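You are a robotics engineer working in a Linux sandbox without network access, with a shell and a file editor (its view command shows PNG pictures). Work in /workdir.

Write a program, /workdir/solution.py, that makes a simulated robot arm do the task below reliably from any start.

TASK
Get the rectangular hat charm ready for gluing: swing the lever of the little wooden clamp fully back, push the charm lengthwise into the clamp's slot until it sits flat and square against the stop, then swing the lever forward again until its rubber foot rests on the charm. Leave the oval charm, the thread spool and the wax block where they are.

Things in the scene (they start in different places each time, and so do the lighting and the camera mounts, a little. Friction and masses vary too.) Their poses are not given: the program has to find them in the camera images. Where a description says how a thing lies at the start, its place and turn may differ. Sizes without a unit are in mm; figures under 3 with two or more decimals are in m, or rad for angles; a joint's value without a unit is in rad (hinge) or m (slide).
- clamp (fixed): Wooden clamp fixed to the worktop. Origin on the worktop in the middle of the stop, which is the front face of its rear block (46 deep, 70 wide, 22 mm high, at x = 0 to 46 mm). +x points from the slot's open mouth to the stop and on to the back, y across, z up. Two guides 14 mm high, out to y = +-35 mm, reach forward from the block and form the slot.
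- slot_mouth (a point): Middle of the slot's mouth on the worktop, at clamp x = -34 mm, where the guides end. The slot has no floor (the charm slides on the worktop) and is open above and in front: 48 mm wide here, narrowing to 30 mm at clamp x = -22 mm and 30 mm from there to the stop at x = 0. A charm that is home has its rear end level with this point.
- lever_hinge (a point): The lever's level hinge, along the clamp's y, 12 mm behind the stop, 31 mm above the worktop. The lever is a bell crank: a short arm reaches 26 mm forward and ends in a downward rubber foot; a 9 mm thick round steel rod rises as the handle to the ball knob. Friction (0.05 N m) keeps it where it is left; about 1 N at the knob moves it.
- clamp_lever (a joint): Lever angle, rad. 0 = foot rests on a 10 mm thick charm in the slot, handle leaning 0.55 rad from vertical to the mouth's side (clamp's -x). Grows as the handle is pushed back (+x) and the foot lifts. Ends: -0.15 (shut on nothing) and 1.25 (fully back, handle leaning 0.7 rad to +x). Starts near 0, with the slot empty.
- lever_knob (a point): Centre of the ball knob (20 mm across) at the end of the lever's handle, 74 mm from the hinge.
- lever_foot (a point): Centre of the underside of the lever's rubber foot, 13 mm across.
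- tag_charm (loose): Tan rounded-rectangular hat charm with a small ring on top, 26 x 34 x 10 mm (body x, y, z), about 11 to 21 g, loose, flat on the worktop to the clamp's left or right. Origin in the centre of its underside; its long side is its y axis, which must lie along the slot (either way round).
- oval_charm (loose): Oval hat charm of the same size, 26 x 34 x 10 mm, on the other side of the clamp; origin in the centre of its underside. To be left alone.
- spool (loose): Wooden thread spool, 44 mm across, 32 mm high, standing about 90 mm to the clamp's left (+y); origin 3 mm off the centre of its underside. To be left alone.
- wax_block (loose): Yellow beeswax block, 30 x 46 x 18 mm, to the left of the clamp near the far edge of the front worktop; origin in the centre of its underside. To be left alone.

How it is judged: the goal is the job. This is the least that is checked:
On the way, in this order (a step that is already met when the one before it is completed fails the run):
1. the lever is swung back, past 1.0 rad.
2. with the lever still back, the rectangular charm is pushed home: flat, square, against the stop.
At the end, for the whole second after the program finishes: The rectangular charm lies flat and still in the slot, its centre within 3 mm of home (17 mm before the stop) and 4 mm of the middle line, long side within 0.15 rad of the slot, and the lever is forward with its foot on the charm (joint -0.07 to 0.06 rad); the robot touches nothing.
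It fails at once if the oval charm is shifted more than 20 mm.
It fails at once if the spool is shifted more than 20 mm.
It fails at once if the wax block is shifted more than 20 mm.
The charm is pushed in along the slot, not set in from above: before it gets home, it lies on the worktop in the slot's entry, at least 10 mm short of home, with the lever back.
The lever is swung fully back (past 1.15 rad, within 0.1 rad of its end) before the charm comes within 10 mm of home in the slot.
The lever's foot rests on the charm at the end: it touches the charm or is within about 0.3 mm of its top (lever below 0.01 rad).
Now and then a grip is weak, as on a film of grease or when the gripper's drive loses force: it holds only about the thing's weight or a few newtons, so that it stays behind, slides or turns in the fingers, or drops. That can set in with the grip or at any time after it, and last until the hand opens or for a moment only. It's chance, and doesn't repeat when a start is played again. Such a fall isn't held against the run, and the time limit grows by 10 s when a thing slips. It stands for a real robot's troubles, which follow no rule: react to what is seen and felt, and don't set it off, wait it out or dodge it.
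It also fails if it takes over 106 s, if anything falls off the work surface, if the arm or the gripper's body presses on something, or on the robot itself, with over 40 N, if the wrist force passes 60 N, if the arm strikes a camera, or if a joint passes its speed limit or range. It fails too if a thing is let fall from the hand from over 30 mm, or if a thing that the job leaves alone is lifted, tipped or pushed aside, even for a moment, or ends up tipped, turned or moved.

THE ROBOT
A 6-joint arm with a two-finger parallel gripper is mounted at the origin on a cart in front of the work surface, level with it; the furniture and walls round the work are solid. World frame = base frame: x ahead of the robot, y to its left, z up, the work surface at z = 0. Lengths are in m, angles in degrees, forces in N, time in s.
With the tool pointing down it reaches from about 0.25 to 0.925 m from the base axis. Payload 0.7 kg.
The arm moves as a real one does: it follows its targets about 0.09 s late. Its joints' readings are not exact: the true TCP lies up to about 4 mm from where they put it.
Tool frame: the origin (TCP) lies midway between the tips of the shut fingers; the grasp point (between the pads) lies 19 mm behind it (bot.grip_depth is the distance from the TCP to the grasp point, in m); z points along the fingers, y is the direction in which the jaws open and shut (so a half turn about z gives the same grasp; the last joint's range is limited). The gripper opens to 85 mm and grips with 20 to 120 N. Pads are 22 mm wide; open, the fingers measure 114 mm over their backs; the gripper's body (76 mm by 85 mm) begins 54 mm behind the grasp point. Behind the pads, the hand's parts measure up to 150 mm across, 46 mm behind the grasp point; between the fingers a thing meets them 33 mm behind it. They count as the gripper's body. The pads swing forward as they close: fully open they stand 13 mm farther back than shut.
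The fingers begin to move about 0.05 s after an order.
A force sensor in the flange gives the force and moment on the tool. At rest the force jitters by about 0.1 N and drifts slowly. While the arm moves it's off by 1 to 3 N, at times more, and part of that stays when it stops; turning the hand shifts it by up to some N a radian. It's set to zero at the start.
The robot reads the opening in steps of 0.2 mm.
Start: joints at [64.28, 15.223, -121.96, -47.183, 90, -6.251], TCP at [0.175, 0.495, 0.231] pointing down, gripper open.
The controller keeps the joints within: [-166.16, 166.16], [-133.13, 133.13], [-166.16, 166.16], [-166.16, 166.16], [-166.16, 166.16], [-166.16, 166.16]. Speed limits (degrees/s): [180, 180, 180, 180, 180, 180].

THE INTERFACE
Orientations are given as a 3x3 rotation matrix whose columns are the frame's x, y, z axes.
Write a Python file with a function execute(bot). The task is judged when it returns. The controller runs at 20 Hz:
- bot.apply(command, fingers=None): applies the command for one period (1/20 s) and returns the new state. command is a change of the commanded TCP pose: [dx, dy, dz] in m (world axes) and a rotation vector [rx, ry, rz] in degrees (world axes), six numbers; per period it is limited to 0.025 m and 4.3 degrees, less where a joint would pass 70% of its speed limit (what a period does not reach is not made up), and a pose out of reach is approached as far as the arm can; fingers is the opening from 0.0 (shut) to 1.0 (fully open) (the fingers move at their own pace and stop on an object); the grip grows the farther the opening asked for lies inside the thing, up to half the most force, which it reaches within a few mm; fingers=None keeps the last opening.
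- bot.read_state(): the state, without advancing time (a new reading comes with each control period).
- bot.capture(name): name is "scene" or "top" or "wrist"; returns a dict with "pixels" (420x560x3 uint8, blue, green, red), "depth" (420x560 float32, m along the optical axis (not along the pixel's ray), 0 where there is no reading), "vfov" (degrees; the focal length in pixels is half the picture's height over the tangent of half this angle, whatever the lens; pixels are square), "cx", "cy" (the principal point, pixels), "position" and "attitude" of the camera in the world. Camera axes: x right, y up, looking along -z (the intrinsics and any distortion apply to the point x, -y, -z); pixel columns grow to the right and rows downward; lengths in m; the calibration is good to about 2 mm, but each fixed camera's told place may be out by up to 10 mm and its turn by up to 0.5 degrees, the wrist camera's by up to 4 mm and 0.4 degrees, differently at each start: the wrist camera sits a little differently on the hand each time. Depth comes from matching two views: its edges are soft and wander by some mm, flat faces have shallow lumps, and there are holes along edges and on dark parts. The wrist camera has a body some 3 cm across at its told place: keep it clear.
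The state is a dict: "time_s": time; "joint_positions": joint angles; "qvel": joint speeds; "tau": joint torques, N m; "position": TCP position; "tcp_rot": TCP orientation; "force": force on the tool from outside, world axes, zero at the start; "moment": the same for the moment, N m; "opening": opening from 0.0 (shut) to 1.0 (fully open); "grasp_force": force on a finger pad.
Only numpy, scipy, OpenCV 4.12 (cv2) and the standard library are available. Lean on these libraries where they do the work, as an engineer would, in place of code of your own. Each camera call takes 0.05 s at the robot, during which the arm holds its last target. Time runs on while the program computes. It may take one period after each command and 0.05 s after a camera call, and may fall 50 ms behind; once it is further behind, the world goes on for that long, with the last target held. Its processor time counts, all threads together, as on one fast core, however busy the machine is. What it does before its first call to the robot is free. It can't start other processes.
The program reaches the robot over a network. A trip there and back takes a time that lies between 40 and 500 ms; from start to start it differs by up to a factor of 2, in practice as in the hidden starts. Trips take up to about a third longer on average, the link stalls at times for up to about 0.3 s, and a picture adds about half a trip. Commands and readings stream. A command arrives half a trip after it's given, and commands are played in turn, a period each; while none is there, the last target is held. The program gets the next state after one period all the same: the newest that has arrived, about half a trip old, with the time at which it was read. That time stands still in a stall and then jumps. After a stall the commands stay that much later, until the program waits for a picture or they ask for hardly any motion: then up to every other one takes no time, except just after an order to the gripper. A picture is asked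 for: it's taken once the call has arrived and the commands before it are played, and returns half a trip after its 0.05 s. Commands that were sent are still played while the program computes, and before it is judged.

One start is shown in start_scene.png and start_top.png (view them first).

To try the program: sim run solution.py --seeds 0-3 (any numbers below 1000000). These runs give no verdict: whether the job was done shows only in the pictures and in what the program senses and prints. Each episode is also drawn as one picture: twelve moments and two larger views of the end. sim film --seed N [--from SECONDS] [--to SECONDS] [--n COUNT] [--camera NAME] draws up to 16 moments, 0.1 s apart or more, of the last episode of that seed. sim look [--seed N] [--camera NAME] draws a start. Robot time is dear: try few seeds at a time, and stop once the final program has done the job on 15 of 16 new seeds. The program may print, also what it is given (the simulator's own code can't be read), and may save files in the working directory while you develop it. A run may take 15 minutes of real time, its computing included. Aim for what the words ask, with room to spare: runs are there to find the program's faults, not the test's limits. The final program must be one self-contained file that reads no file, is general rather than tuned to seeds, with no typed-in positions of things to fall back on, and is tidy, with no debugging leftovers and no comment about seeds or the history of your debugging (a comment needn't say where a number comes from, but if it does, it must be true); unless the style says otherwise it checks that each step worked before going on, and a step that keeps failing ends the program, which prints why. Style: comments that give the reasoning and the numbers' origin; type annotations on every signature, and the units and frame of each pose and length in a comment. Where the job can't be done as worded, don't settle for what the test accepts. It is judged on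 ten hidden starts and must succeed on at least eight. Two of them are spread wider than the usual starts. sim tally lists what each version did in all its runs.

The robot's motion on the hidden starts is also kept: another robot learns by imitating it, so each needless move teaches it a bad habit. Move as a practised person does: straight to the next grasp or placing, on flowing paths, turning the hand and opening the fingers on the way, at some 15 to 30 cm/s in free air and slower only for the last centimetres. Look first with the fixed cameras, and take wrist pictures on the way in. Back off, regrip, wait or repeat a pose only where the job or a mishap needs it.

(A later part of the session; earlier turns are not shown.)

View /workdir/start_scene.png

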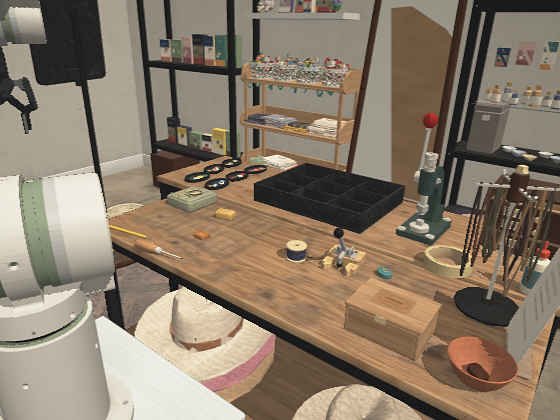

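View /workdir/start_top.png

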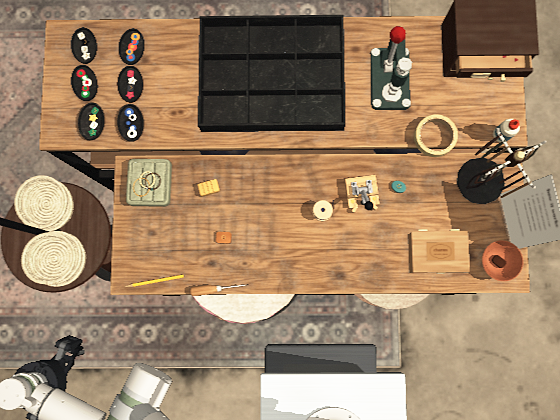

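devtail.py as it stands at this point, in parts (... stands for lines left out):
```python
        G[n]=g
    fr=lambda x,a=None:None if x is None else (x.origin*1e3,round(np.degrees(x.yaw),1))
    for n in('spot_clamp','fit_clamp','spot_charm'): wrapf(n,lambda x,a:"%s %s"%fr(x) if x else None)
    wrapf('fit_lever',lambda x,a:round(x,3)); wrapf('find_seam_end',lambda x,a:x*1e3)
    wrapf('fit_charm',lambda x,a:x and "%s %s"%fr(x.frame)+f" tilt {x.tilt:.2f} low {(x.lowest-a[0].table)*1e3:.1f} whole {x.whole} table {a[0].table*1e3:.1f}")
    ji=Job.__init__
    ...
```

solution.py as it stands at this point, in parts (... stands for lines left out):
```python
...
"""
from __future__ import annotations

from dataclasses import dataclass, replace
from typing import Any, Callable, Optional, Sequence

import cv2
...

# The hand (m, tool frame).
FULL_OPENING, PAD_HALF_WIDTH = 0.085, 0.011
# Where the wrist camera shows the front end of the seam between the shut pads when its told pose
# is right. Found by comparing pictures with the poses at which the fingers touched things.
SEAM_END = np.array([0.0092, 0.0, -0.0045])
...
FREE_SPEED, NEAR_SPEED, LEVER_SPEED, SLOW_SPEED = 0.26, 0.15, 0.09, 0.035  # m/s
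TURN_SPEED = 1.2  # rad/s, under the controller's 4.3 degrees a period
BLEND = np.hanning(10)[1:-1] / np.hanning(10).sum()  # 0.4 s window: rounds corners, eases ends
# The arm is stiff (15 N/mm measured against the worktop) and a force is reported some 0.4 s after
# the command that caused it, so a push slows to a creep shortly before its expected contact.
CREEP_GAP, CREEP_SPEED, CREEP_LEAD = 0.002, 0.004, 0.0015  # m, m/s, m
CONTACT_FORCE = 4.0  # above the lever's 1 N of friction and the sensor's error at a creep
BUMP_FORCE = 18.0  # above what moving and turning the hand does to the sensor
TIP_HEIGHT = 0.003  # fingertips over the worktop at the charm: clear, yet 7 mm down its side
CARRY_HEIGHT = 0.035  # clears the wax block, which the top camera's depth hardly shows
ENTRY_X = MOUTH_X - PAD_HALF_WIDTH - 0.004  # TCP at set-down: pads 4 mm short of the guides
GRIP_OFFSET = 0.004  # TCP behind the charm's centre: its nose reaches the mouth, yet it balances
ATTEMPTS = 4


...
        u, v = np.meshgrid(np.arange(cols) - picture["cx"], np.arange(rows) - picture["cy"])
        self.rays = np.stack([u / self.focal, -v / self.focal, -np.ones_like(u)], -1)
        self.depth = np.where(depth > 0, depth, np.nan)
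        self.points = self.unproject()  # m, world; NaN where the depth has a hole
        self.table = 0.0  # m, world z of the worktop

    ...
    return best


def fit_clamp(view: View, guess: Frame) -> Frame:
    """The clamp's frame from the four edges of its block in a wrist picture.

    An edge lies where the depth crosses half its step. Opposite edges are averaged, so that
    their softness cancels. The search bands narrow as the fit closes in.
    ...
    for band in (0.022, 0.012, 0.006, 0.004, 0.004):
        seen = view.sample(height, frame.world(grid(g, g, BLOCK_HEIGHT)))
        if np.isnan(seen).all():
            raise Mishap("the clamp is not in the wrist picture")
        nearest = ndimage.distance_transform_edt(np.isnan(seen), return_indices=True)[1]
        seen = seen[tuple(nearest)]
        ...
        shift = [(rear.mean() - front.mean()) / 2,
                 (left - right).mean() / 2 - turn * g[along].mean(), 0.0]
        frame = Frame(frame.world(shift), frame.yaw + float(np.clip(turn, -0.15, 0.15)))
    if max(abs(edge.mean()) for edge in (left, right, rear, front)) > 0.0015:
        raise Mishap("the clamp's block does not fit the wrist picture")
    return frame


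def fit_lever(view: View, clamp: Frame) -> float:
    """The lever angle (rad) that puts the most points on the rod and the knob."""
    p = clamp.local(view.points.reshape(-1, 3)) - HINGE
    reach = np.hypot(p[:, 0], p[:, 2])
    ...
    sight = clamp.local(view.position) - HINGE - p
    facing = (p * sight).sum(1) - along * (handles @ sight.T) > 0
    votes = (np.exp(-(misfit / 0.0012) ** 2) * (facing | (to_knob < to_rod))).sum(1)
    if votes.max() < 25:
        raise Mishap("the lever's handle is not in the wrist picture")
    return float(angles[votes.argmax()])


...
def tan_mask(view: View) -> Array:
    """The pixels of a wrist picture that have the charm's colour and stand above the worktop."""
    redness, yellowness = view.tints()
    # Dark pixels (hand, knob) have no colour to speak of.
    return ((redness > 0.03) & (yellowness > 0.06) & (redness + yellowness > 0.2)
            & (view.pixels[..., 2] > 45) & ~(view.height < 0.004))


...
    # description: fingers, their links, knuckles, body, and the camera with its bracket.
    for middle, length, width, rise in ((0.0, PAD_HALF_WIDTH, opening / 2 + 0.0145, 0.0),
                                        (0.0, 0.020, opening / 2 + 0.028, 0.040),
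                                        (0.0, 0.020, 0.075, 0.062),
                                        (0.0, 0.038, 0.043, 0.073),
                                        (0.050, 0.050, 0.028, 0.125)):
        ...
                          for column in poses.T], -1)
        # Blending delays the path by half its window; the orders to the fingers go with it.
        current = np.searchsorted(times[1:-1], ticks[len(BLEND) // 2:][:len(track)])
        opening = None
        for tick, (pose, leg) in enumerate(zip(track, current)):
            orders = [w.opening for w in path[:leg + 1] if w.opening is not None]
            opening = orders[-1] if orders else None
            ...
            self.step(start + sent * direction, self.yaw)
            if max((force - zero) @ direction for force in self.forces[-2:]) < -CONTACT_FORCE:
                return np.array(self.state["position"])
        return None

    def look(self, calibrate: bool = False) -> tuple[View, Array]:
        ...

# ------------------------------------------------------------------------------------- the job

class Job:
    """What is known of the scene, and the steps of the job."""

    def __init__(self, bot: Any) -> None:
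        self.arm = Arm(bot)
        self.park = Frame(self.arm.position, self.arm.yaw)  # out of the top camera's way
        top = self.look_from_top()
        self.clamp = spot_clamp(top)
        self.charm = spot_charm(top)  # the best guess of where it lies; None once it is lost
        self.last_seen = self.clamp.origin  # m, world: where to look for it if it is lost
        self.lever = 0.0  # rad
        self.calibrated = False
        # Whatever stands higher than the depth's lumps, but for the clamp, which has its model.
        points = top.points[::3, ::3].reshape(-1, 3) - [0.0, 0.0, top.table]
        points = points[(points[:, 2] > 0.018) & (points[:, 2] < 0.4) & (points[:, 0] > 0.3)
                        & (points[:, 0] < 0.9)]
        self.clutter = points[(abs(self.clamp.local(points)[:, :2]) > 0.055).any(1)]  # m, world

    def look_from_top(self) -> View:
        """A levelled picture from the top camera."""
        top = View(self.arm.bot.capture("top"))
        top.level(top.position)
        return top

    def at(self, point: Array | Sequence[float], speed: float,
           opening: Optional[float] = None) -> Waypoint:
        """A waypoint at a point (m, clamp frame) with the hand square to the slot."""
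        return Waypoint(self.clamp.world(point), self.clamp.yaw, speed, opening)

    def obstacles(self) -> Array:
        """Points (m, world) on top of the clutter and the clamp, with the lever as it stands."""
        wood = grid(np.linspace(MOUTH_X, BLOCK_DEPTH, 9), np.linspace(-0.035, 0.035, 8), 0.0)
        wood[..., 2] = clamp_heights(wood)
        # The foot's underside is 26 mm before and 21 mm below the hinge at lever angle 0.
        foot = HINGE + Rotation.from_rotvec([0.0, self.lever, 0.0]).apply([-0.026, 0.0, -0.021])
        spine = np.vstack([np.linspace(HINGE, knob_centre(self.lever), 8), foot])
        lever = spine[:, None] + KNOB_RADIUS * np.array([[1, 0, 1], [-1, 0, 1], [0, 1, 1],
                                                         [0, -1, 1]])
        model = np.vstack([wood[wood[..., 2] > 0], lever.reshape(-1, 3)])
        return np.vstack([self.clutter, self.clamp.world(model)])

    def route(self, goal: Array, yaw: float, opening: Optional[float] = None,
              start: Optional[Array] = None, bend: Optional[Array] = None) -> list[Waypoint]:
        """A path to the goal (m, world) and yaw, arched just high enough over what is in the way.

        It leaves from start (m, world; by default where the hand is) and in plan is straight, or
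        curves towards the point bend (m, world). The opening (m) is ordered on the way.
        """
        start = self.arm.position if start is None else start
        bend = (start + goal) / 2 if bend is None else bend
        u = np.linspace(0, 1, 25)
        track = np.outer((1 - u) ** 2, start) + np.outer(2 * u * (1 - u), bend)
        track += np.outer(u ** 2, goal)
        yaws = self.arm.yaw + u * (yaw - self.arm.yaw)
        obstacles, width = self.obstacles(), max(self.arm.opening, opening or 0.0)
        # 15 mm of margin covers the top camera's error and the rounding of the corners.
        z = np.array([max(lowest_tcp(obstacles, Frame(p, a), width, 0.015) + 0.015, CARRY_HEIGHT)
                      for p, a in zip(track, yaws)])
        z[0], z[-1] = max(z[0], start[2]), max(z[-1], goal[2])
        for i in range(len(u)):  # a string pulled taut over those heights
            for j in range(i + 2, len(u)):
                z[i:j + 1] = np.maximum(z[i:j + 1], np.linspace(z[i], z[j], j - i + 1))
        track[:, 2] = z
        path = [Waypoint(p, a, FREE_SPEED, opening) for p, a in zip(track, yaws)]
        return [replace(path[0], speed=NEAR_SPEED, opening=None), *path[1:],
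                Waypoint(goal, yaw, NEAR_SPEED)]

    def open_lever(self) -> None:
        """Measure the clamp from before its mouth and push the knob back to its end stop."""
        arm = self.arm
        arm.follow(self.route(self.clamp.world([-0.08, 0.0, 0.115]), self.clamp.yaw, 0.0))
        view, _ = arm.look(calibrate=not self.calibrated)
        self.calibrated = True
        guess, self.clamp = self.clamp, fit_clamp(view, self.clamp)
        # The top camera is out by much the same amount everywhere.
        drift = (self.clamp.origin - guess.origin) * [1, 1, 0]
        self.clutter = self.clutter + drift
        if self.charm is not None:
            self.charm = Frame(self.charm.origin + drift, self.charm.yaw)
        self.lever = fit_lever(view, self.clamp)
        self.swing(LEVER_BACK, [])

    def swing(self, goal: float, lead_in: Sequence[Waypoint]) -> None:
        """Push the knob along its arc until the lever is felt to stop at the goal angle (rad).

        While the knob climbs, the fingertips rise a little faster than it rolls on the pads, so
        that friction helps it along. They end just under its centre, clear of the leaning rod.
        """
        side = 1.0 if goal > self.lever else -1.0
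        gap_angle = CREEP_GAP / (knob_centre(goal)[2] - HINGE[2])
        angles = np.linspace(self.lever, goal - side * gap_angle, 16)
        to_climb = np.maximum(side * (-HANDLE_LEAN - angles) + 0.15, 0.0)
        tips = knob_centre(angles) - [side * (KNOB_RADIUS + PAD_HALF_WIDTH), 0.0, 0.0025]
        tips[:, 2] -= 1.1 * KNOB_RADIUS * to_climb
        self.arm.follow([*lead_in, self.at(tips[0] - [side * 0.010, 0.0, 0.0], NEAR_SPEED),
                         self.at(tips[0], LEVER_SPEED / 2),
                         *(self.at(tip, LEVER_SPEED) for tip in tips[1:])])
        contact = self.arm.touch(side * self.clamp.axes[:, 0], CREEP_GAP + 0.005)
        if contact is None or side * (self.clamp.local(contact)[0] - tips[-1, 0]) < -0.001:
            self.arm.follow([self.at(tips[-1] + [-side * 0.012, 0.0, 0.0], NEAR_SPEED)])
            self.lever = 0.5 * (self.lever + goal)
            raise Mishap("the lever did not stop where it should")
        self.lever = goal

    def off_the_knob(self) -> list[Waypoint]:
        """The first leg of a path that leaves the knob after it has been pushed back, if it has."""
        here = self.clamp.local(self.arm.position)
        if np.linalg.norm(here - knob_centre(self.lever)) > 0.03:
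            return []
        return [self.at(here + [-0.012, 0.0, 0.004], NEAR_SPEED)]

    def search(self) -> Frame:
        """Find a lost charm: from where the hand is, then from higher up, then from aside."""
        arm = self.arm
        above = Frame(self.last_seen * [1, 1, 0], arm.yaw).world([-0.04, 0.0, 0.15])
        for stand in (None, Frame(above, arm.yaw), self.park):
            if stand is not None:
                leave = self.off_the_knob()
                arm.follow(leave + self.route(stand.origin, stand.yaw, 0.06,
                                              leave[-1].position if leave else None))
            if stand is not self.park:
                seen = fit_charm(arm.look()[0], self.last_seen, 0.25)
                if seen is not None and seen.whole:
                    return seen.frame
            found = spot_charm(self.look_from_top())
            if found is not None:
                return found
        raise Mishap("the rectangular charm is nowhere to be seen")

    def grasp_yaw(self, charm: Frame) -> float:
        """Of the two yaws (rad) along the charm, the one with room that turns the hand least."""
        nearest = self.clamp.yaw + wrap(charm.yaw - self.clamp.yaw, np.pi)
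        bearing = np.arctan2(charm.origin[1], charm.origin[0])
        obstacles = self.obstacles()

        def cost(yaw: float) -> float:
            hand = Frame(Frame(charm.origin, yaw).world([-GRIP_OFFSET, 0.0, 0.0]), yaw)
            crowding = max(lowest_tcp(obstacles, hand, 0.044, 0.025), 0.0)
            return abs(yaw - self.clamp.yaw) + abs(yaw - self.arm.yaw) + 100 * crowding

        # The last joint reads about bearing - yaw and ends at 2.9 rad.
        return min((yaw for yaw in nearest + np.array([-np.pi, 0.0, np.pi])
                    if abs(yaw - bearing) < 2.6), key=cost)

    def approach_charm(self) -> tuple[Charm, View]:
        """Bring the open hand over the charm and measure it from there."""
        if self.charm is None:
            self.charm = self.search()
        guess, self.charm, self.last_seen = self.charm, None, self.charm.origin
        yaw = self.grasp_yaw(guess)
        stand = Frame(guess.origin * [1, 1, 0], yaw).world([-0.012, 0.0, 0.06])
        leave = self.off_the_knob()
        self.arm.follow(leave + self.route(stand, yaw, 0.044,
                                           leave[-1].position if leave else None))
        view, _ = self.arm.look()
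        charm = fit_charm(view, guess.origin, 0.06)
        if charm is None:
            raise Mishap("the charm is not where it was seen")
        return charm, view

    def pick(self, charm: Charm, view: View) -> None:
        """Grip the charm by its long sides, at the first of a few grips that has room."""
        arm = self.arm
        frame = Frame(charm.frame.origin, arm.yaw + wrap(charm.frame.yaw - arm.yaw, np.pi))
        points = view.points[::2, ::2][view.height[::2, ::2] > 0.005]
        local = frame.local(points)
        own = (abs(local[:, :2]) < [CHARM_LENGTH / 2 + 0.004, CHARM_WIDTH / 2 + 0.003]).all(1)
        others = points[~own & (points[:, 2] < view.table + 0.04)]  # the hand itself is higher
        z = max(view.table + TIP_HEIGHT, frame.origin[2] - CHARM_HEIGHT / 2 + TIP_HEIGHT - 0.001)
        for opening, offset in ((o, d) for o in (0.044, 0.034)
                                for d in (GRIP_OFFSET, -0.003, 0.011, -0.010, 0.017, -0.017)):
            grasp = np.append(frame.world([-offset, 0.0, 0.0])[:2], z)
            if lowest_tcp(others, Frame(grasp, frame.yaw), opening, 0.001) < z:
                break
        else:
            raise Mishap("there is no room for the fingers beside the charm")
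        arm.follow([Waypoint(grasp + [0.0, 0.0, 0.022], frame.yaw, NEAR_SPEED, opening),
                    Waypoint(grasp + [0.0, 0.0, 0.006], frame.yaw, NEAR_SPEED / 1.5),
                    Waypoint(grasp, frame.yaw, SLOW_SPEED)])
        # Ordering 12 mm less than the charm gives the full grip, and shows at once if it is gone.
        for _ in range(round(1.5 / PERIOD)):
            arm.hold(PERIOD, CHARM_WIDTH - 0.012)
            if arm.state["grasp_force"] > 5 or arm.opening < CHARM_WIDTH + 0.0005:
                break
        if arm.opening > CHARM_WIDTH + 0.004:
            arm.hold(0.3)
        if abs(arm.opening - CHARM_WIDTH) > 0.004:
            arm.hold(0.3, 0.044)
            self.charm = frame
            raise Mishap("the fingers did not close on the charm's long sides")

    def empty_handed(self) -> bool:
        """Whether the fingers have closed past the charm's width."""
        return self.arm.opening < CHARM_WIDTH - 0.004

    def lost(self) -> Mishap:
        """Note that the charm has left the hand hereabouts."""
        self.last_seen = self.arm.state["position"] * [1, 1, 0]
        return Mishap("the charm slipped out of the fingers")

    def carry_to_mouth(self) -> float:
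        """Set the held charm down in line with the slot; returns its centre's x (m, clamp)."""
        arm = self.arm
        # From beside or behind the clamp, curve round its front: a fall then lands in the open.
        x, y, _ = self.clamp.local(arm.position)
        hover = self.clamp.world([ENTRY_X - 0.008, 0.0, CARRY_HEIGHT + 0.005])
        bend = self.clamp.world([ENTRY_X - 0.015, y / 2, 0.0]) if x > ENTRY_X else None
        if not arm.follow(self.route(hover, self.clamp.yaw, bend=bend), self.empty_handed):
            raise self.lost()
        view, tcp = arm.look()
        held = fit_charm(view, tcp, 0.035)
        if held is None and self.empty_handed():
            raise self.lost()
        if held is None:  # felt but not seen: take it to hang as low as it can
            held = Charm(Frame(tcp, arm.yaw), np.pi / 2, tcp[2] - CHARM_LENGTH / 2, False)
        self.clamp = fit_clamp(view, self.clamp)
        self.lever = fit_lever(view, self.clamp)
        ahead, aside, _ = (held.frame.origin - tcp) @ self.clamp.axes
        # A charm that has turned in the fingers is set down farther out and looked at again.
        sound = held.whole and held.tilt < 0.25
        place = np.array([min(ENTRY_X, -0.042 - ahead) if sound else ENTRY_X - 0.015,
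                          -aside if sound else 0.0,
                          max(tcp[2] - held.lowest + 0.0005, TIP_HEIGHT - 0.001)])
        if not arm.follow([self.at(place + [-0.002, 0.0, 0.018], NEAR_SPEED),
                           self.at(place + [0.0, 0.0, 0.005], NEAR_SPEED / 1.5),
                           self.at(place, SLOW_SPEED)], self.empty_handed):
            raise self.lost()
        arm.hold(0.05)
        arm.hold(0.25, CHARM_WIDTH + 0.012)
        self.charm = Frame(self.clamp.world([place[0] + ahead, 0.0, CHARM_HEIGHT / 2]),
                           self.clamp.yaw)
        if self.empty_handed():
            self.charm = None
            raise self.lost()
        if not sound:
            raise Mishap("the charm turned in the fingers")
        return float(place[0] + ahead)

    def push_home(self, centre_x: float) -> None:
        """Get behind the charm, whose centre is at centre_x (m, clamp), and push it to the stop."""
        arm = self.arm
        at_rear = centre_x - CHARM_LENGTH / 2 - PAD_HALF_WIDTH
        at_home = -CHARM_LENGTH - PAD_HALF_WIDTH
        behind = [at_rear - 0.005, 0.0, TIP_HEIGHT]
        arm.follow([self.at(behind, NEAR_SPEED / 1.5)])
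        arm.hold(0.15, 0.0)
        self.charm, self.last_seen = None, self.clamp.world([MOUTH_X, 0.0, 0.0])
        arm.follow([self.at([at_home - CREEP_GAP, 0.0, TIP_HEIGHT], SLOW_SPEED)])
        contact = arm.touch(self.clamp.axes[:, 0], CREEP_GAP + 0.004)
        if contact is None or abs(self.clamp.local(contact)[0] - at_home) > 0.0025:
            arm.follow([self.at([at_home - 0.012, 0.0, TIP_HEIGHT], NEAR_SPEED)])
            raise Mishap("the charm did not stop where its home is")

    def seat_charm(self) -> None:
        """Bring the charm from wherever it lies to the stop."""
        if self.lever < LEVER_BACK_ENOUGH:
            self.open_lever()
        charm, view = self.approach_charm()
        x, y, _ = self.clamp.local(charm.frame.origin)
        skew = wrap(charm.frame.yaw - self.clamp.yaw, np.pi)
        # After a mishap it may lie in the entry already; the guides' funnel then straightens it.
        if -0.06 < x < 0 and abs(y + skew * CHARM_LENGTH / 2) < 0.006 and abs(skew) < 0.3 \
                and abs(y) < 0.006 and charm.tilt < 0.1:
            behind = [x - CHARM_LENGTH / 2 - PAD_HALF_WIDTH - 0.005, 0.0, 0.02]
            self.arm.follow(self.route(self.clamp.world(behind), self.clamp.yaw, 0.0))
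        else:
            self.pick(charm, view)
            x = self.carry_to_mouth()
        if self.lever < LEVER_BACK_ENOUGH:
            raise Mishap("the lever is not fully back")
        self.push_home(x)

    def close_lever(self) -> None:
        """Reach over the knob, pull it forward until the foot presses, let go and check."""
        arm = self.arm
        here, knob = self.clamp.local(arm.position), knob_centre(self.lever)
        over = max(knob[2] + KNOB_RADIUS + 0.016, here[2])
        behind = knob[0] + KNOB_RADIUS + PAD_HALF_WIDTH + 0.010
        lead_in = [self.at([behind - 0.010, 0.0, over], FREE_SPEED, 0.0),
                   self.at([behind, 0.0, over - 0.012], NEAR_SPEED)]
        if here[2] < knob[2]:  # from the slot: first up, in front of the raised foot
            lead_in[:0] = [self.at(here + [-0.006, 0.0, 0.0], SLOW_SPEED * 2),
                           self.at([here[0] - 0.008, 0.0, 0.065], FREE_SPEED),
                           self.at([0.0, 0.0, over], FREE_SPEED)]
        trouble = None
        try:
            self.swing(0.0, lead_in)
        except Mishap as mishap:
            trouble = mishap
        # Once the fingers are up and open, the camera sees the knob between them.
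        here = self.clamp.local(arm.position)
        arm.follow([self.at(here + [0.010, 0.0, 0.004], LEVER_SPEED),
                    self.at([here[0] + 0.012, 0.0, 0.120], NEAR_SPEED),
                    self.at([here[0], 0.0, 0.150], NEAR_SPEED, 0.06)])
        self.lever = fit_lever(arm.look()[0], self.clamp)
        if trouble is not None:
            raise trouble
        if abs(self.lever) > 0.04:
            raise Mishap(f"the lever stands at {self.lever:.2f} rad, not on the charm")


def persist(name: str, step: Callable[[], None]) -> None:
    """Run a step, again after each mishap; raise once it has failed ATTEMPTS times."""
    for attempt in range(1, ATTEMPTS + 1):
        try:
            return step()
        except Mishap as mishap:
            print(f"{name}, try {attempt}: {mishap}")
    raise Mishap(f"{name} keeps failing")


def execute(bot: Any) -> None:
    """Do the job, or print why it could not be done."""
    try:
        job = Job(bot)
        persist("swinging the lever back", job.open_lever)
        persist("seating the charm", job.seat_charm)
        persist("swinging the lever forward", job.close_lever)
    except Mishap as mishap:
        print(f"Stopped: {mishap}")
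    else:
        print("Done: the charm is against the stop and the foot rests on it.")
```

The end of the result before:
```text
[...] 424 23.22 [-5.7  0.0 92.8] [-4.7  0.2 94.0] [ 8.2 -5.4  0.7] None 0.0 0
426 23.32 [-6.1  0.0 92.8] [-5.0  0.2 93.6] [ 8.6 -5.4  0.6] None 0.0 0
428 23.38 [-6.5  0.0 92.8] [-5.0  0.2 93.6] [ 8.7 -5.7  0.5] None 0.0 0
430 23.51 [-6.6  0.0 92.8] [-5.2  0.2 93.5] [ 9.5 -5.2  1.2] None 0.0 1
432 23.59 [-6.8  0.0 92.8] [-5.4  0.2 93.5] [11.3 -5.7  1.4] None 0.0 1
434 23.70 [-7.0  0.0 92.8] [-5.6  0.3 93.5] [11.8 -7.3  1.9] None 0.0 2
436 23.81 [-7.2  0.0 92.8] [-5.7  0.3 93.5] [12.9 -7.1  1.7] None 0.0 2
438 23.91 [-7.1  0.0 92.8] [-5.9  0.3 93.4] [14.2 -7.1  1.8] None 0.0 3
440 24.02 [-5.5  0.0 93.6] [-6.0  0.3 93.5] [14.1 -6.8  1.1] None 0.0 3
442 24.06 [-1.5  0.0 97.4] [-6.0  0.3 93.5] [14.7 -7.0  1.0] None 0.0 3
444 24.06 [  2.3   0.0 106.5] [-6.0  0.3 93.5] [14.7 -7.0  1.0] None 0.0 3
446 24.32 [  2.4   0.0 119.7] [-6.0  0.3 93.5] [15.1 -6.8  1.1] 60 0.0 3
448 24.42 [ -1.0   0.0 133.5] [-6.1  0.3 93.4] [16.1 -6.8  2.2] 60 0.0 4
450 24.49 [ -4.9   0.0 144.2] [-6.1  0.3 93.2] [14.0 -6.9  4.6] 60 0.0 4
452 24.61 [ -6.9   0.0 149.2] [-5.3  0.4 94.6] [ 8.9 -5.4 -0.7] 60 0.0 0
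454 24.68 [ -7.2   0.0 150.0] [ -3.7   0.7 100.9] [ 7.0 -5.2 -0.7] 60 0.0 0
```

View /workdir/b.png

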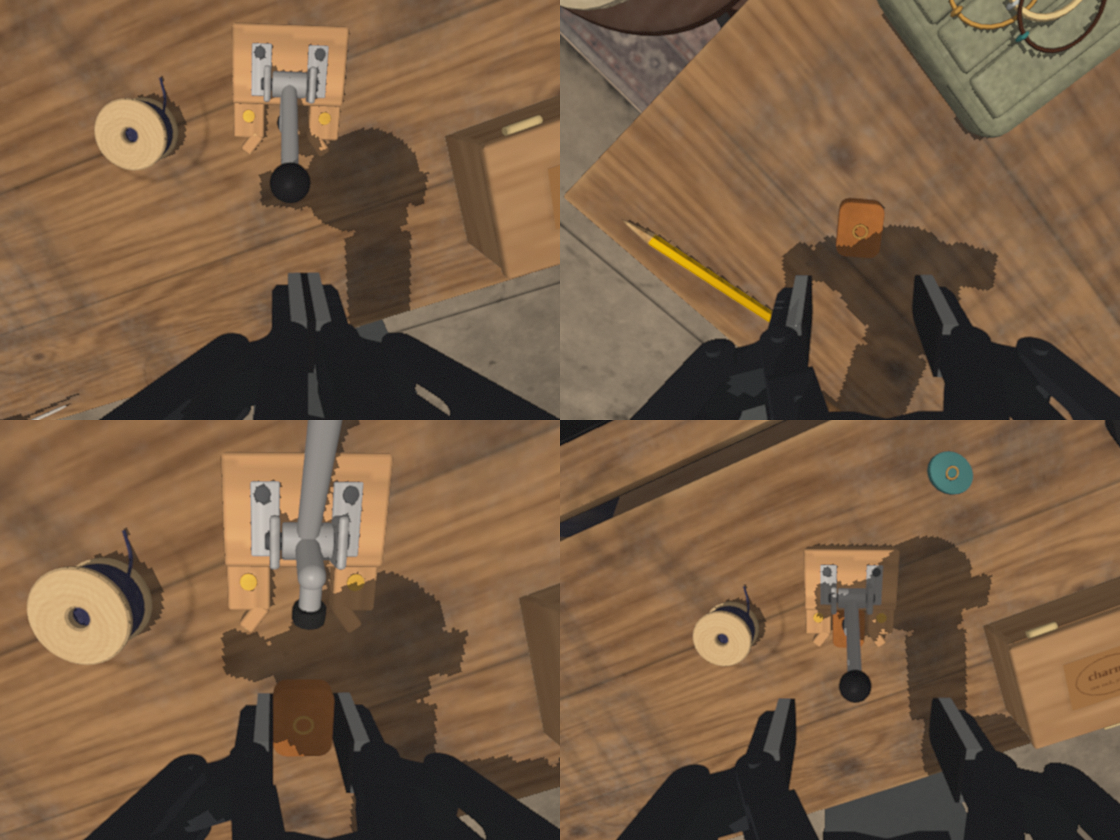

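```bash
cd /workdir; cat > ed.py <<'E'
s=open('solution.py').read()
def R(a,b):
    global s
    assert s.count(a)==1,(s.count(a),a); s=s.replace(a,b)
R('''# The arm is stiff (15 N/mm measured against the worktop) and a force is reported some 0.4 s after
# the command that caused it, so a push slows to a creep shortly before its expected contact.
CREEP_GAP, CREEP_SPEED, CREEP_LEAD = 0.002, 0.004, 0.0015''','''# The arm is stiff (about 6 N/mm sideways, as measured) and a force is reported some 0.4 s after
# the command that caused it, so a push slows to a creep shortly before its expected contact.
CREEP_GAP, CREEP_SPEED, CREEP_LEAD = 0.002, 0.006, 0.0025''')
R('''CARRY_HEIGHT =''','''PUSH_HEIGHT = 0.0045  # higher for the push: the arm dips by up to 2 mm when it reverses
CARRY_HEIGHT =''')
R("ATTEMPTS = 4","ATTEMPTS = 5")
R('''    # Dark pixels (hand, knob) have no colour to speak of.
''','')
R("& (view.pixels[..., 2] > 45) & ~","& ~")
R("(0.0, 0.020, 0.075, 0.062),","(0.0, 0.020, opening / 8 + 0.0645, 0.062),")
R('''def fit_clamp(view: View, guess: Frame) -> Frame:
    """The clamp's frame from the four edges of its block in a wrist picture.
''','''def fit_clamp(view: View, guess: Frame) -> Optional[Frame]:
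    """The clamp's frame from the four edges of its block in a wrist picture, if they fit.
''')
R('''            raise Mishap("the clamp is not in the wrist picture")''','''            return None''')
R('''    if max(abs(edge.mean()) for edge in (left, right, rear, front)) > 0.0015:
        raise Mishap("the clamp's block does not fit the wrist picture")
    return frame''','''    return frame if max(abs(e.mean()) for e in (left, right, rear, front)) < 0.0015 else None''')
R('''def fit_lever(view: View, clamp: Frame) -> float:
    """The lever angle (rad) that puts the most points on the rod and the knob."""''','''def fit_lever(view: View, clamp: Frame) -> Optional[float]:
    """The lever angle (rad) that puts the most points on the rod and the knob, if they show."""''')
R('''    if votes.max() < 25:
        raise Mishap("the lever's handle is not in the wrist picture")
    return float(angles[votes.argmax()])''','''    return float(angles[votes.argmax()]) if votes.max() > 25 else None''')
R('''        opening = None
        for tick''','''        for tick''')
i=s.index('class Job:')
s=s[:i]+'''class Job:
    """What is known of the scene, and the steps of the job."""

    def __init__(self, bot: Any) -> None:
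        self.arm = Arm(bot)
        self.park = Frame(self.arm.position, self.arm.yaw)  # out of the top camera's way
        top = self.look_from_top()
        self.clamp = spot_clamp(top)
        self.charm = spot_charm(top)  # the best guess of where it lies; None if there is none
        self.lever = 0.0  # rad
        self.calibrated = self.lever_back = self.holding = self.seated = self.clamped = False
        # Whatever stands higher than the depth's lumps, but for the clamp, which has its model.
        points = top.points[::3, ::3].reshape(-1, 3) - [0.0, 0.0, top.table]
        points = points[(points[:, 2] > 0.018) & (points[:, 2] < 0.4) & (points[:, 0] > 0.3)
                        & (points[:, 0] < 0.9)]
        self.clutter = points[(abs(self.clamp.local(points)[:, :2]) > 0.055).any(1)]  # m, world

    def look_from_top(self) -> View:
        """A levelled picture from the top camera."""
        top = View(self.arm.bot.capture("top"))
        top.level(top.position)
        return top

    def at(self, point: Array | Sequence[float], speed: float,
           opening: Optional[float] = None) -> Waypoint:
        """A waypoint at a point (m, clamp frame) with the hand square to the slot."""
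        return Waypoint(self.clamp.world(point), self.clamp.yaw, speed, opening)

    def obstacles(self) -> Array:
        """Points (m, world) on top of the clutter and the clamp, with the lever as it stands."""
        wood = grid(np.linspace(MOUTH_X, BLOCK_DEPTH, 9),
                    np.linspace(-BLOCK_HALF_WIDTH, BLOCK_HALF_WIDTH, 8), 0.0)
        wood[..., 2] = clamp_heights(wood)
        # The foot's underside is 26 mm before and 21 mm below the hinge at lever angle 0.
        foot = HINGE + Rotation.from_rotvec([0.0, self.lever, 0.0]).apply([-0.026, 0.0, -0.021])
        knob = knob_centre(self.lever)
        cap = np.array([[1, 0, 1], [-1, 0, 1], [0, 1, 1], [0, -1, 1]])
        rod = np.linspace(HINGE, knob, 8)[:, None] + ROD_RADIUS * cap
        model = np.vstack([wood[wood[..., 2] > 0], rod.reshape(-1, 3),
                           knob + KNOB_RADIUS * cap, foot + 0.0065 * cap])
        return np.vstack([self.clutter, self.clamp.world(model)])

    def route(self, goal: Array, yaw: float, opening: Optional[float] = None,
              bend: Optional[Array] = None) -> list[Waypoint]:
        """A path to the goal (m, world) and yaw (rad), arched just over what is in the way.

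        In plan it is straight, or curves towards the point bend (m, world). The opening (m) is
        ordered on the way.
        """
        start, path = self.arm.position, []
        if np.linalg.norm(self.clamp.local(start) - knob_centre(self.lever)) < 0.03:
            # Still at the knob after pushing it back: come off it first, so as not to drag it.
            start = start + self.clamp.axes @ [-0.012, 0.0, 0.004]
            path.append(Waypoint(start, self.arm.yaw, NEAR_SPEED))
        bend = (start + goal) / 2 if bend is None else bend
        u = np.linspace(0, 1, 25)
        track = np.outer((1 - u) ** 2, start) + np.outer(2 * u * (1 - u), bend)
        track += np.outer(u ** 2, goal)
        yaws = self.arm.yaw + u * (yaw - self.arm.yaw)
        obstacles, width = self.obstacles(), max(self.arm.opening, opening or 0.0)
        # 15 mm of margin covers the top camera's error and the rounding of the corners.
        z = np.array([max(lowest_tcp(obstacles, Frame(p, a), width, 0.015) + 0.015, CARRY_HEIGHT)
                      for p, a in zip(track, yaws)])
        z[0], z[-1] = max(z[0], start[2]), max(z[-1], goal[2])
        for i in range(len(u)):  # a string pulled taut over those heights
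            for j in range(i + 2, len(u)):
                z[i:j + 1] = np.maximum(z[i:j + 1], np.linspace(z[i], z[j], j - i + 1))
        track[:, 2] = z
        return [*path, Waypoint(track[0], yaws[0], NEAR_SPEED),
                *(Waypoint(p, a, FREE_SPEED, opening) for p, a in zip(track[1:], yaws[1:])),
                Waypoint(goal, yaw, NEAR_SPEED)]

    def swing(self, goal: float, lead_in: Sequence[Waypoint] = ()) -> bool:
        """Push the knob along its arc; whether the lever was felt to stop at the goal (rad).

        While the knob climbs, the fingertips rise a little faster than it rolls on the pads, so
        that friction helps it along. They end under its centre, but clear of the leaning rod.
        """
        side = 1.0 if goal > self.lever else -1.0
        lean = abs(goal + HANDLE_LEAN)
        short = CREEP_GAP / (HANDLE_LENGTH * np.cos(lean))
        angles = np.linspace(self.lever, goal - side * short, 16)
        to_rod = KNOB_RADIUS / np.tan(lean) - ROD_RADIUS / np.sin(lean)
        to_climb = np.maximum(side * (-HANDLE_LEAN - angles) + 0.15, 0.0)
        tips = knob_centre(angles) - [side * (KNOB_RADIUS + PUSHER_REACH), 0.0, 0.6 * to_rod]
        tips[:, 2] -= 1.1 * KNOB_RADIUS * to_climb
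        self.arm.follow([*lead_in, self.at(tips[0] - [side * 0.010, 0.0, 0.0], NEAR_SPEED),
                         self.at(tips[0], LEVER_SPEED / 2),
                         *(self.at(tip, LEVER_SPEED) for tip in tips[1:])])
        contact = self.arm.touch(side * self.clamp.axes[:, 0], CREEP_GAP + 0.007)
        return contact is not None and side * (self.clamp.local(contact)[0] - tips[-1, 0]) > -0.002

    def open_lever(self) -> None:
        """Measure the clamp from before its mouth and push the knob back to its end stop."""
        arm = self.arm
        arm.follow(self.route(self.clamp.world([-0.08, 0.0, 0.115]), self.clamp.yaw, 0.0))
        view, _ = arm.look(calibrate=not self.calibrated)
        self.calibrated = True
        clamp = fit_clamp(view, self.clamp)
        if clamp is None:
            raise Mishap("the clamp's block does not fit the wrist picture")
        # The top camera is out by much the same amount everywhere.
        drift = (clamp.origin - self.clamp.origin) * [1, 1, 0]
        self.clamp, self.clutter = clamp, self.clutter + drift
        if self.charm is not None:
            self.charm = Frame(self.charm.origin + drift, self.charm.yaw)
        lever = fit_lever(view, clamp)
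        if lever is None:
            raise Mishap("the lever's handle is not in the wrist picture")
        self.lever = lever
        if lever < LEVER_BACK_ENOUGH:
            if not self.swing(LEVER_BACK):
                x = clamp.local(arm.position)[0] - 0.008
                arm.follow([self.at([x, 0.0, 0.09], NEAR_SPEED),
                            self.at([x, 0.0, 0.14], NEAR_SPEED)])
                raise Mishap("the lever's end stop was not felt where it should be")
            self.lever = LEVER_BACK
        self.lever_back = True

    def search(self) -> Frame:
        """Find a lost charm: from higher up, then with the arm out of the top camera's way."""
        arm = self.arm
        above = Frame(arm.position * [1, 1, 0], arm.yaw).world([-0.04, 0.0, 0.16])
        arm.follow(self.route(above, arm.yaw, 0.06))
        seen = fit_charm(arm.look()[0], above, 0.35)
        if seen is not None and seen.whole:
            return seen.frame
        found = spot_charm(self.look_from_top())
        if found is None:
            arm.follow(self.route(self.park.origin, self.park.yaw))
            found = spot_charm(self.look_from_top())
        if found is None:
            raise Mishap("the rectangular charm is nowhere to be seen")
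        return found

    def grasp_yaw(self, charm: Frame) -> float:
        """Of the two yaws (rad) along the charm, the one with room that turns the hand least."""
        nearest = self.clamp.yaw + wrap(charm.yaw - self.clamp.yaw, np.pi)
        bearing = np.arctan2(charm.origin[1], charm.origin[0])
        obstacles = self.obstacles()

        def cost(yaw: float) -> float:
            hand = Frame(Frame(charm.origin, yaw).world([-GRIP_OFFSET, 0.0, 0.0]), yaw)
            crowding = max(lowest_tcp(obstacles, hand, GRASP_OPENING, 0.025), 0.0)
            return abs(yaw - self.clamp.yaw) + abs(yaw - self.arm.yaw) + 100 * crowding

        # The last joint reads about bearing - yaw and ends at 2.9 rad.
        return min((yaw for yaw in nearest + np.array([-np.pi, 0.0, np.pi])
                    if abs(yaw - bearing) < 2.6), key=cost)

    def approach_charm(self) -> tuple[Charm, View]:
        """Bring the open hand over the charm and measure it from there."""
        for _ in range(3):
            guess = self.charm or self.search()
            yaw = self.grasp_yaw(guess)
            stand = Frame(guess.origin * [1, 1, 0], yaw).world([-0.012, 0.0, 0.06])
            self.arm.follow(self.route(stand, yaw, GRASP_OPENING))
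            view, _ = self.arm.look()
            charm = fit_charm(view, guess.origin, 0.12)
            self.charm = None if charm is None else charm.frame
            # The way down is only known to be free if the guess was about right.
            if (charm is not None and np.linalg.norm(charm.frame.origin - guess.origin) < 0.03
                    and abs(wrap(charm.frame.yaw - yaw, np.pi)) < 0.4):
                return charm, view
        raise Mishap("the charm is not where it was seen")

    def plan_grasp(self, charm: Frame, view: View) -> tuple[Array, float]:
        """The TCP (m, world) and opening (m) of the first of a few grips that has room."""
        points = view.points[::2, ::2][view.height[::2, ::2] > 0.005]
        own = abs(charm.local(points)[:, :2]) < [CHARM_LENGTH / 2 + 0.004, CHARM_WIDTH / 2 + 0.003]
        low = points[~own.all(1) & (points[:, 2] < view.table + 0.04)]  # the hand itself is higher
        tall = self.obstacles()
        tall = tall[tall[:, 2] > 0.04]
        z = max(view.table, charm.origin[2] - CHARM_HEIGHT / 2 - 0.001) + TIP_HEIGHT
        # The hand's boxes are generous, so a grip that only grazes them is the last resort.
        for margin, opening, offset in product((0.002, -0.004), (GRASP_OPENING, 0.034),
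                                               (GRIP_OFFSET, -0.003, 0.011, -0.010, 0.016)):
            hand = Frame(np.append(charm.world([-offset, 0.0, 0.0])[:2], z), charm.yaw)
            if max(lowest_tcp(low, hand, opening, margin),
                   lowest_tcp(tall, hand, opening, margin)) < z:
                return hand.origin, opening
        raise Mishap("there is no room for the fingers beside the charm")

    def pick(self, charm: Charm, view: View) -> None:
        """Grip the charm by its long sides."""
        arm = self.arm
        yaw = arm.yaw + wrap(charm.frame.yaw - arm.yaw, np.pi)
        grasp, opening = self.plan_grasp(Frame(charm.frame.origin, yaw), view)
        arm.follow([Waypoint(grasp + [0.0, 0.0, 0.022], yaw, NEAR_SPEED, opening),
                    Waypoint(grasp + [0.0, 0.0, 0.006], yaw, NEAR_SPEED / 1.5),
                    Waypoint(grasp, yaw, SLOW_SPEED)])
        # Ordering 12 mm less than the charm gives a firm grip, and shows at once if it is gone.
        for _ in range(round(1.5 / PERIOD)):
            arm.hold(PERIOD, CHARM_WIDTH - 0.012)
            if arm.opening < CHARM_WIDTH + 0.002:
                break
        if self.empty_handed() or arm.opening > CHARM_WIDTH + 0.002:
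            arm.hold(0.3, GRASP_OPENING)
            raise Mishap("the fingers did not close on the charm's long sides")
        self.holding = True

    def empty_handed(self) -> bool:
        """Whether the fingers have closed past the charm; a firm grip reads 2.3 mm under it."""
        return self.arm.opening < CHARM_WIDTH - 0.006

    def slipped(self) -> bool:
        """Watch the grip. If the charm is gone, take it to lie under the hand."""
        if self.holding and self.empty_handed():
            self.holding = False
            self.charm = Frame(self.arm.state["position"] * [1, 1, 0], self.arm.yaw)
        return not self.holding

    def carry(self, path: Sequence[Waypoint]) -> None:
        """Follow a path with the charm in the hand."""
        if not self.arm.follow(path, self.slipped):
            raise Mishap("the charm slipped out of the fingers")

    def set_down_at_mouth(self) -> float:
        """Set the held charm down in line with the slot; returns its centre's x (m, clamp)."""
        arm = self.arm
        # From beside or behind the clamp, curve round its front: a fall then lands in the open.
        x, y, _ = self.clamp.local(arm.position)
        bend = self.clamp.world([ENTRY_X - 0.015, y / 2, 0.0]) if x > ENTRY_X else None
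        hover = self.clamp.world([ENTRY_X - 0.008, 0.0, CARRY_HEIGHT + 0.005])
        self.carry(self.route(hover, self.clamp.yaw, bend=bend))
        view, tcp = arm.look()
        self.clamp = fit_clamp(view, self.clamp) or self.clamp
        lever = fit_lever(view, self.clamp)
        if lever is not None:
            self.lever, self.lever_back = lever, lever > LEVER_BACK_ENOUGH
        held = fit_charm(view, tcp, 0.033)
        if self.slipped():
            raise Mishap("the charm slipped out of the fingers")
        if held is None:  # felt but not seen: take it to hang as low as it can
            held = Charm(Frame(tcp, arm.yaw), np.pi / 2, tcp[2] - CHARM_LENGTH / 2, False)
        ahead, aside, _ = (held.frame.origin - tcp) @ self.clamp.axes
        # Its nose ends up in the funnel, 25 mm or more from the stop. A charm that has turned
        # in the fingers is set down farther out instead, and looked at again.
        sound = held.whole and held.tilt < 0.25
        place = np.array([min(ENTRY_X, -0.042 - ahead) if sound else ENTRY_X - 0.015,
                          -aside if sound else 0.0,
                          max(tcp[2] - held.lowest + 0.0003, TIP_HEIGHT)])
        self.carry([self.at(place + [-0.002, 0.0, 0.018], NEAR_SPEED),
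                    self.at(place + [0.0, 0.0, 0.005], NEAR_SPEED / 1.5),
                    self.at(place, SLOW_SPEED)])
        arm.hold(PERIOD)
        for _ in range(4):  # the readings that arrive now are of the last of the way down
            arm.hold(PERIOD, CHARM_WIDTH + 0.012)
            self.slipped()
        if not self.holding:
            raise Mishap("the charm slipped out of the fingers")
        self.holding = False
        self.charm = Frame(self.clamp.world([place[0] + ahead, 0.0, 0.0]), self.clamp.yaw)
        if not sound:
            raise Mishap("the charm turned in the fingers")
        return float(place[0] + ahead)

    def push_home(self, centre_x: float) -> None:
        """Get behind the charm, whose centre is at centre_x (m, clamp), and push it to the stop."""
        arm = self.arm
        behind = centre_x - CHARM_LENGTH / 2 - PAD_HALF_WIDTH - 0.004
        at_home = -CHARM_LENGTH - PUSHER_REACH
        arm.follow([self.at([behind, 0.0, PUSH_HEIGHT], NEAR_SPEED / 1.5)])
        arm.hold(2 * PERIOD, 0.0)  # the fingers are shut before they have crossed the 4 mm
        arm.follow([self.at([at_home - CREEP_GAP, 0.0, PUSH_HEIGHT], SLOW_SPEED)])
        contact = arm.touch(self.clamp.axes[:, 0], CREEP_GAP + 0.005)
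        if contact is None or abs(self.clamp.local(contact)[0] - at_home) > 0.003:
            arm.follow([self.at([at_home - 0.012, 0.0, PUSH_HEIGHT], NEAR_SPEED)])
            raise Mishap("the charm did not stop where its home is")
        self.seated = True

    def seat_charm(self) -> None:
        """Bring the charm from wherever it is to the stop."""
        if not self.holding:
            charm, view = self.approach_charm()
            x, y, _ = self.clamp.local(charm.frame.origin)
            skew = wrap(charm.frame.yaw - self.clamp.yaw, np.pi)
            # After a mishap it may lie in the entry already; the funnel then straightens it.
            if (-0.07 < x < 0 and charm.tilt < 0.1 and abs(skew) < 0.25
                    and max(abs(y), abs(y + skew * CHARM_LENGTH / 2)) < 0.004):
                behind = [x - CHARM_LENGTH / 2 - PAD_HALF_WIDTH - 0.004, 0.0, 0.02]
                self.arm.follow(self.route(self.clamp.world(behind), self.clamp.yaw, 0.0))
            else:
                self.pick(charm, view)
        if self.holding:
            x = self.set_down_at_mouth()
        if not self.lever_back:
            raise Mishap("the lever is not fully back")
        self.push_home(x)

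    def close_lever(self) -> None:
        """Reach over the knob, pull it forward until the foot presses, let go and check."""
        arm = self.arm
        here, knob = self.clamp.local(arm.position), knob_centre(self.lever)
        over = HINGE[2] + HANDLE_LENGTH + KNOB_RADIUS  # above the knob wherever it stands
        behind = knob[0] + KNOB_RADIUS + PAD_HALF_WIDTH + 0.010
        lead_in = [self.at([behind - 0.010, 0.0, max(over, knob[2] + 0.027)], FREE_SPEED, 0.0),
                   self.at([behind, 0.0, knob[2] + 0.014], NEAR_SPEED)]
        if here[2] < HINGE[2]:  # from the slot: first up, in front of the raised foot
            lead_in[:0] = [self.at(here + [-0.006, 0.0, 0.0], SLOW_SPEED * 2),
                           self.at([here[0] - 0.008, 0.0, 0.065], FREE_SPEED),
                           self.at([0.0, 0.0, over], FREE_SPEED)]
        felt = self.swing(0.0, lead_in)
        # Once the fingers are up and open, the camera sees the knob between them.
        here = self.clamp.local(arm.position)
        arm.follow([self.at(here + [0.010, 0.0, 0.004], LEVER_SPEED),
                    self.at([here[0] + 0.012, 0.0, 0.120], NEAR_SPEED),
                    self.at([here[0] + 0.012, 0.0, 0.150], NEAR_SPEED, 0.06)])
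        lever = fit_lever(arm.look()[0], self.clamp)
        self.lever = 0.0 if lever is None else lever
        if self.lever < -0.07:
            self.lever_back = self.seated = False
            raise Mishap("the lever has shut on nothing")
        # Felt contact settles it; the picture, good to about 0.02 rad, guards against a false one.
        if self.lever > (0.025 if felt else -0.01):
            raise Mishap(f"the lever stands at {self.lever:.2f} rad, not on the charm")
        self.clamped = True

    def next_step(self) -> tuple[str, Callable[[], None]]:
        """What is to be done next, and the method that does it."""
        if not self.lever_back and not self.holding:
            return "swinging the lever back", self.open_lever
        if not self.seated:
            return "seating the charm", self.seat_charm
        return "swinging the lever forward", self.close_lever


def execute(bot: Any) -> None:
    """Do the job, or print why it could not be done."""
    try:
        job = Job(bot)
    except Mishap as mishap:
        print(f"Stopped: {mishap}.")
        return
    failures: Counter[str] = Counter()
    while not job.clamped:
        name, step = job.next_step()
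        try:
            step()
        except Mishap as mishap:
            failures[name] += 1
            print(f"While {name}: {mishap}.")
            if failures[name] == ATTEMPTS:
                print(f"Stopped: {name} has failed {ATTEMPTS} times.")
                return
    print("Done: the charm is against the stop and the foot rests on it.")
'''
R("from dataclasses import dataclass, replace\n","from collections import Counter\nfrom dataclasses import dataclass\nfrom itertools import product\n")
R("# Where the wrist camera shows","PUSHER_REACH = 0.010  # TCP to the pushed thing, as felt: the pads' sides give a little\n# Where the wrist camera shows")
R("ATTEMPTS = 5","GRASP_OPENING = CHARM_WIDTH + 0.018\nATTEMPTS = 5")
R("        self.points = self.unproject()  # m","        self.points = self.unproject()  # m")
open('solution.py','w').write(s)
E
python3 ed.py; sed -i "s/lambda x,a:round(x,3))/lambda x,a:x and round(x,3))/" devtail.py
cat > fin.py <<'E'
# independent look at the last wrist picture of each recorded run
import pickle,glob,os,sys,numpy as np,cv2, solution as S
T=[]
for f in sorted(glob.glob('d/run_*'),key=os.path.getmtime)[-int(sys.argv[1]):]:
    o=pickle.load(open(f,'rb')); v=S.View(o['pics'][-1][2]); v.level(o['log'][-1][2]['position']); C=S.Frame(*o['clamp']); K=S.fit_clamp(v,C) or C
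    p=K.local(v.points[S.tan_mask(v)]); p=p[(abs(p[:,0]+.02)<.03)&(abs(p[:,1])<.0148)&(abs(p[:,2]-.01)<.002)]
    if len(p)>10: print(f,'rear %.1f  y %.1f..%.1f  z %.1f'%(*np.percentile(p[:,0]*1e3,[.5]),*np.percentile(p[:,1]*1e3,[1,99]),np.median(p[:,2])*1e3),'lever %.3f'%S.fit_lever(v,K),K is C)
    g=S.grid(np.linspace(.05,-.06,330),np.linspace(.045,-.045,270),.01)
    im=np.dstack([np.nan_to_num(v.sample(v.pixels[...,k],K.world(g))) for k in range(3)]); im=np.clip(im*130/im.mean(),0,255).astype('u1')
    for x,y in((-34,13),(-34,-13)): cv2.drawMarker(im,((45-y)*3,(50-x)*3),(0,255,0),0,8)
    cv2.putText(im,f[6:-4],(2,14),0,.5,(255,255,255)); T.append(im)
T+=[T[0]*0]*(-len(T)%6); cv2.imwrite('a.png',np.vstack([np.hstack(T[i:i+6]) for i in range(0,len(T),6)]))
E
cat solution.py devtail.py > dev.py; sim run dev.py --seeds 1,20,22,31; python3 fin.py 5
```

View /workdir/a.png

```text
seed 1: ran (19.42 s, 0.08 s of it while the program computed)
  peaks (forces smoothed over 0.04 s; joint_speed as a share of its limit): {'wrist_N': 48.39, 'joint_speed': 0.35}
  printed:
      0.7 spot_clamp [444. 200.   0.] 20.0
      0.7 spot_charm [ 579.9 -146.7    5. ] -146.0
      3.0 find_seam_end [ 9.4 -2.5 -4.7]
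      3.0 fit_clamp [449.4 199.1  -0.4] 21.1
      3.0 fit_lever -0.084
      6.0 touch 2.10 mm past expected steps 22
      8.5 fit_charm [ 590.  -146.1    4.3] -143.9 tilt 0.01 low -0.1 whole True table -0.6
     12.3 fit_clamp [450.3 198.8   0.1] 21.4
     12.3 fit_lever 1.24
     12.3 fit_charm [400.9 180.4  42.8] -158.5 tilt 0.00 low 37.6 whole True table 0.1
     16.1 touch 0.38 mm past expected steps 17
    While swinging the lever forward: the hand met something on its way.
    While swinging the lever forward: the hand met something on its way.
    While swinging the lever forward: the hand met something on its way.
    While swinging the lever forward: the hand met something on its way.
    While swinging the lever forward: the hand met something on its way.
    Stopped: swinging the lever forward has failed 5 times.
      peak along -12.6;  peak along -12.4;/workdir/d/run_450_199.pkl
seed 20: ran (22.64 s, 0.17 s of it while the program computed)
  peaks (forces smoothed over 0.04 s; joint_speed as a share of its limit): {'wrist_N': 13.88, 'joint_speed': 0.36}
  printed:
      0.8 spot_clamp [484. -32.   0.] 5.0
      0.8 spot_charm [462.4 243.    5. ] 0.0
      3.8 find_seam_end [11.5  0.3 -6.2]
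      3.8 fit_clamp None
    While swinging the lever back: the clamp's block does not fit the wrist picture.
      4.6 fit_clamp [491.3 -19.2   0.6] -9.8
      4.6 fit_lever -0.028
      7.0 touch -1.91 mm past expected steps 9
      9.1 fit_charm [468.6 247.6   5.2] 178.6 tilt 0.00 low -0.1 whole True table 0.2
     12.4 fit_clamp [487.4 -24.    0.6] 2.4
     12.4 fit_lever 1.24
     12.4 fit_charm [441.4 -10.8  44.3] 173.2 tilt 0.00 low 38.7 whole True table 0.6
     16.5 touch 0.45 mm past expected steps 18
     20.0 touch -0.94 mm past expected steps 15
     21.3 fit_lever -0.012
    Done: the charm is against the stop and the foot rests on it.
      peak along -10.8;  peak along -11.2;  peak along -8.1;/workdir/d/run_487_-24.pkl
seed 22: ran (8.32 s, 0.05 s of it while the program computed)
  peaks (forces smoothed over 0.04 s; joint_speed as a share of its limit): {'wrist_N': 1.25, 'joint_speed': 0.19}
  printed:
      0.7 spot_clamp [562.  48.   0.] 5.0
      0.7 spot_charm [470.9 -62.3   5. ] 62.8
      3.6 find_seam_end [ 9.5  0.8 -3. ]
      3.6 fit_clamp None
    While swinging the lever back: the clamp's block does not fit the wrist picture.
      4.5 fit_clamp None
    While swinging the lever back: the clamp's block does not fit the wrist picture.
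      5.3 fit_clamp None
    While swinging the lever back: the clamp's block does not fit the wrist picture.
      6.1 fit_clamp None
    While swinging the lever back: the clamp's block does not fit the wrist picture.
      6.9 fit_clamp None
    While swinging the lever back: the clamp's block does not fit the wrist picture.
    Stopped: swinging the lever back has failed 5 times.
    /workdir/d/run_562_48.pkl
seed 31: ran (23.67 s, 0.22 s of it while the program computed)
  peaks (forces smoothed over 0.04 s; joint_speed as a share of its limit): {'wrist_N': 16.38, 'joint_speed': 0.44}
  printed:
      0.9 spot_clamp [ 520. -128.    0.] 5.0
      0.9 spot_charm [ 577.9 -237.4    5. ] 57.4
      4.5 find_seam_end [12.5  3.3 -3.2]
      4.5 fit_clamp [ 518.3 -119.2   -0.7] -1.4
      4.5 fit_lever -0.036
      7.5 touch 1.31 mm past expected steps 22
      9.6 fit_charm [ 581.1 -232.     4.4] -123.4 tilt 0.00 low -0.1 whole True table -0.5
     13.1 fit_clamp [ 518.6 -119.8    0.1] -0.1
     13.1 fit_lever 1.236
     13.2 fit_charm [ 467.4 -118.2   45. ] -177.2 tilt 0.00 low 39.9 whole True table 0.1
     17.1 touch 0.04 mm past expected steps 17
     20.9 touch -0.58 mm past expected steps 21
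     22.2 fit_lever -0.02
    Done: the charm is against the stop and the foot rests on it.
      peak along -11.7;  peak along -14.0;  peak along -7.5;/workdir/d/run_519_-120.pkl
seed 1 drawn, picture: /workdir/pics/film_11_1.png
seed 20 drawn, picture: /workdir/pics/film_11_20.png
seed 22 drawn, picture: /workdir/pics/film_11_22.png
seed 31 drawn, picture: /workdir/pics/film_11_31.png
4 run
d/run_515_-74.pkl rear -35.2  y -12.2..12.6  z 9.9 lever -0.016 False
d/run_487_-24.pkl rear -35.5  y -11.2..12.8  z 10.0 lever -0.020 False
d/run_519_-120.pkl rear -36.5  y -10.3..14.3  z 9.9 lever -0.012 False
```

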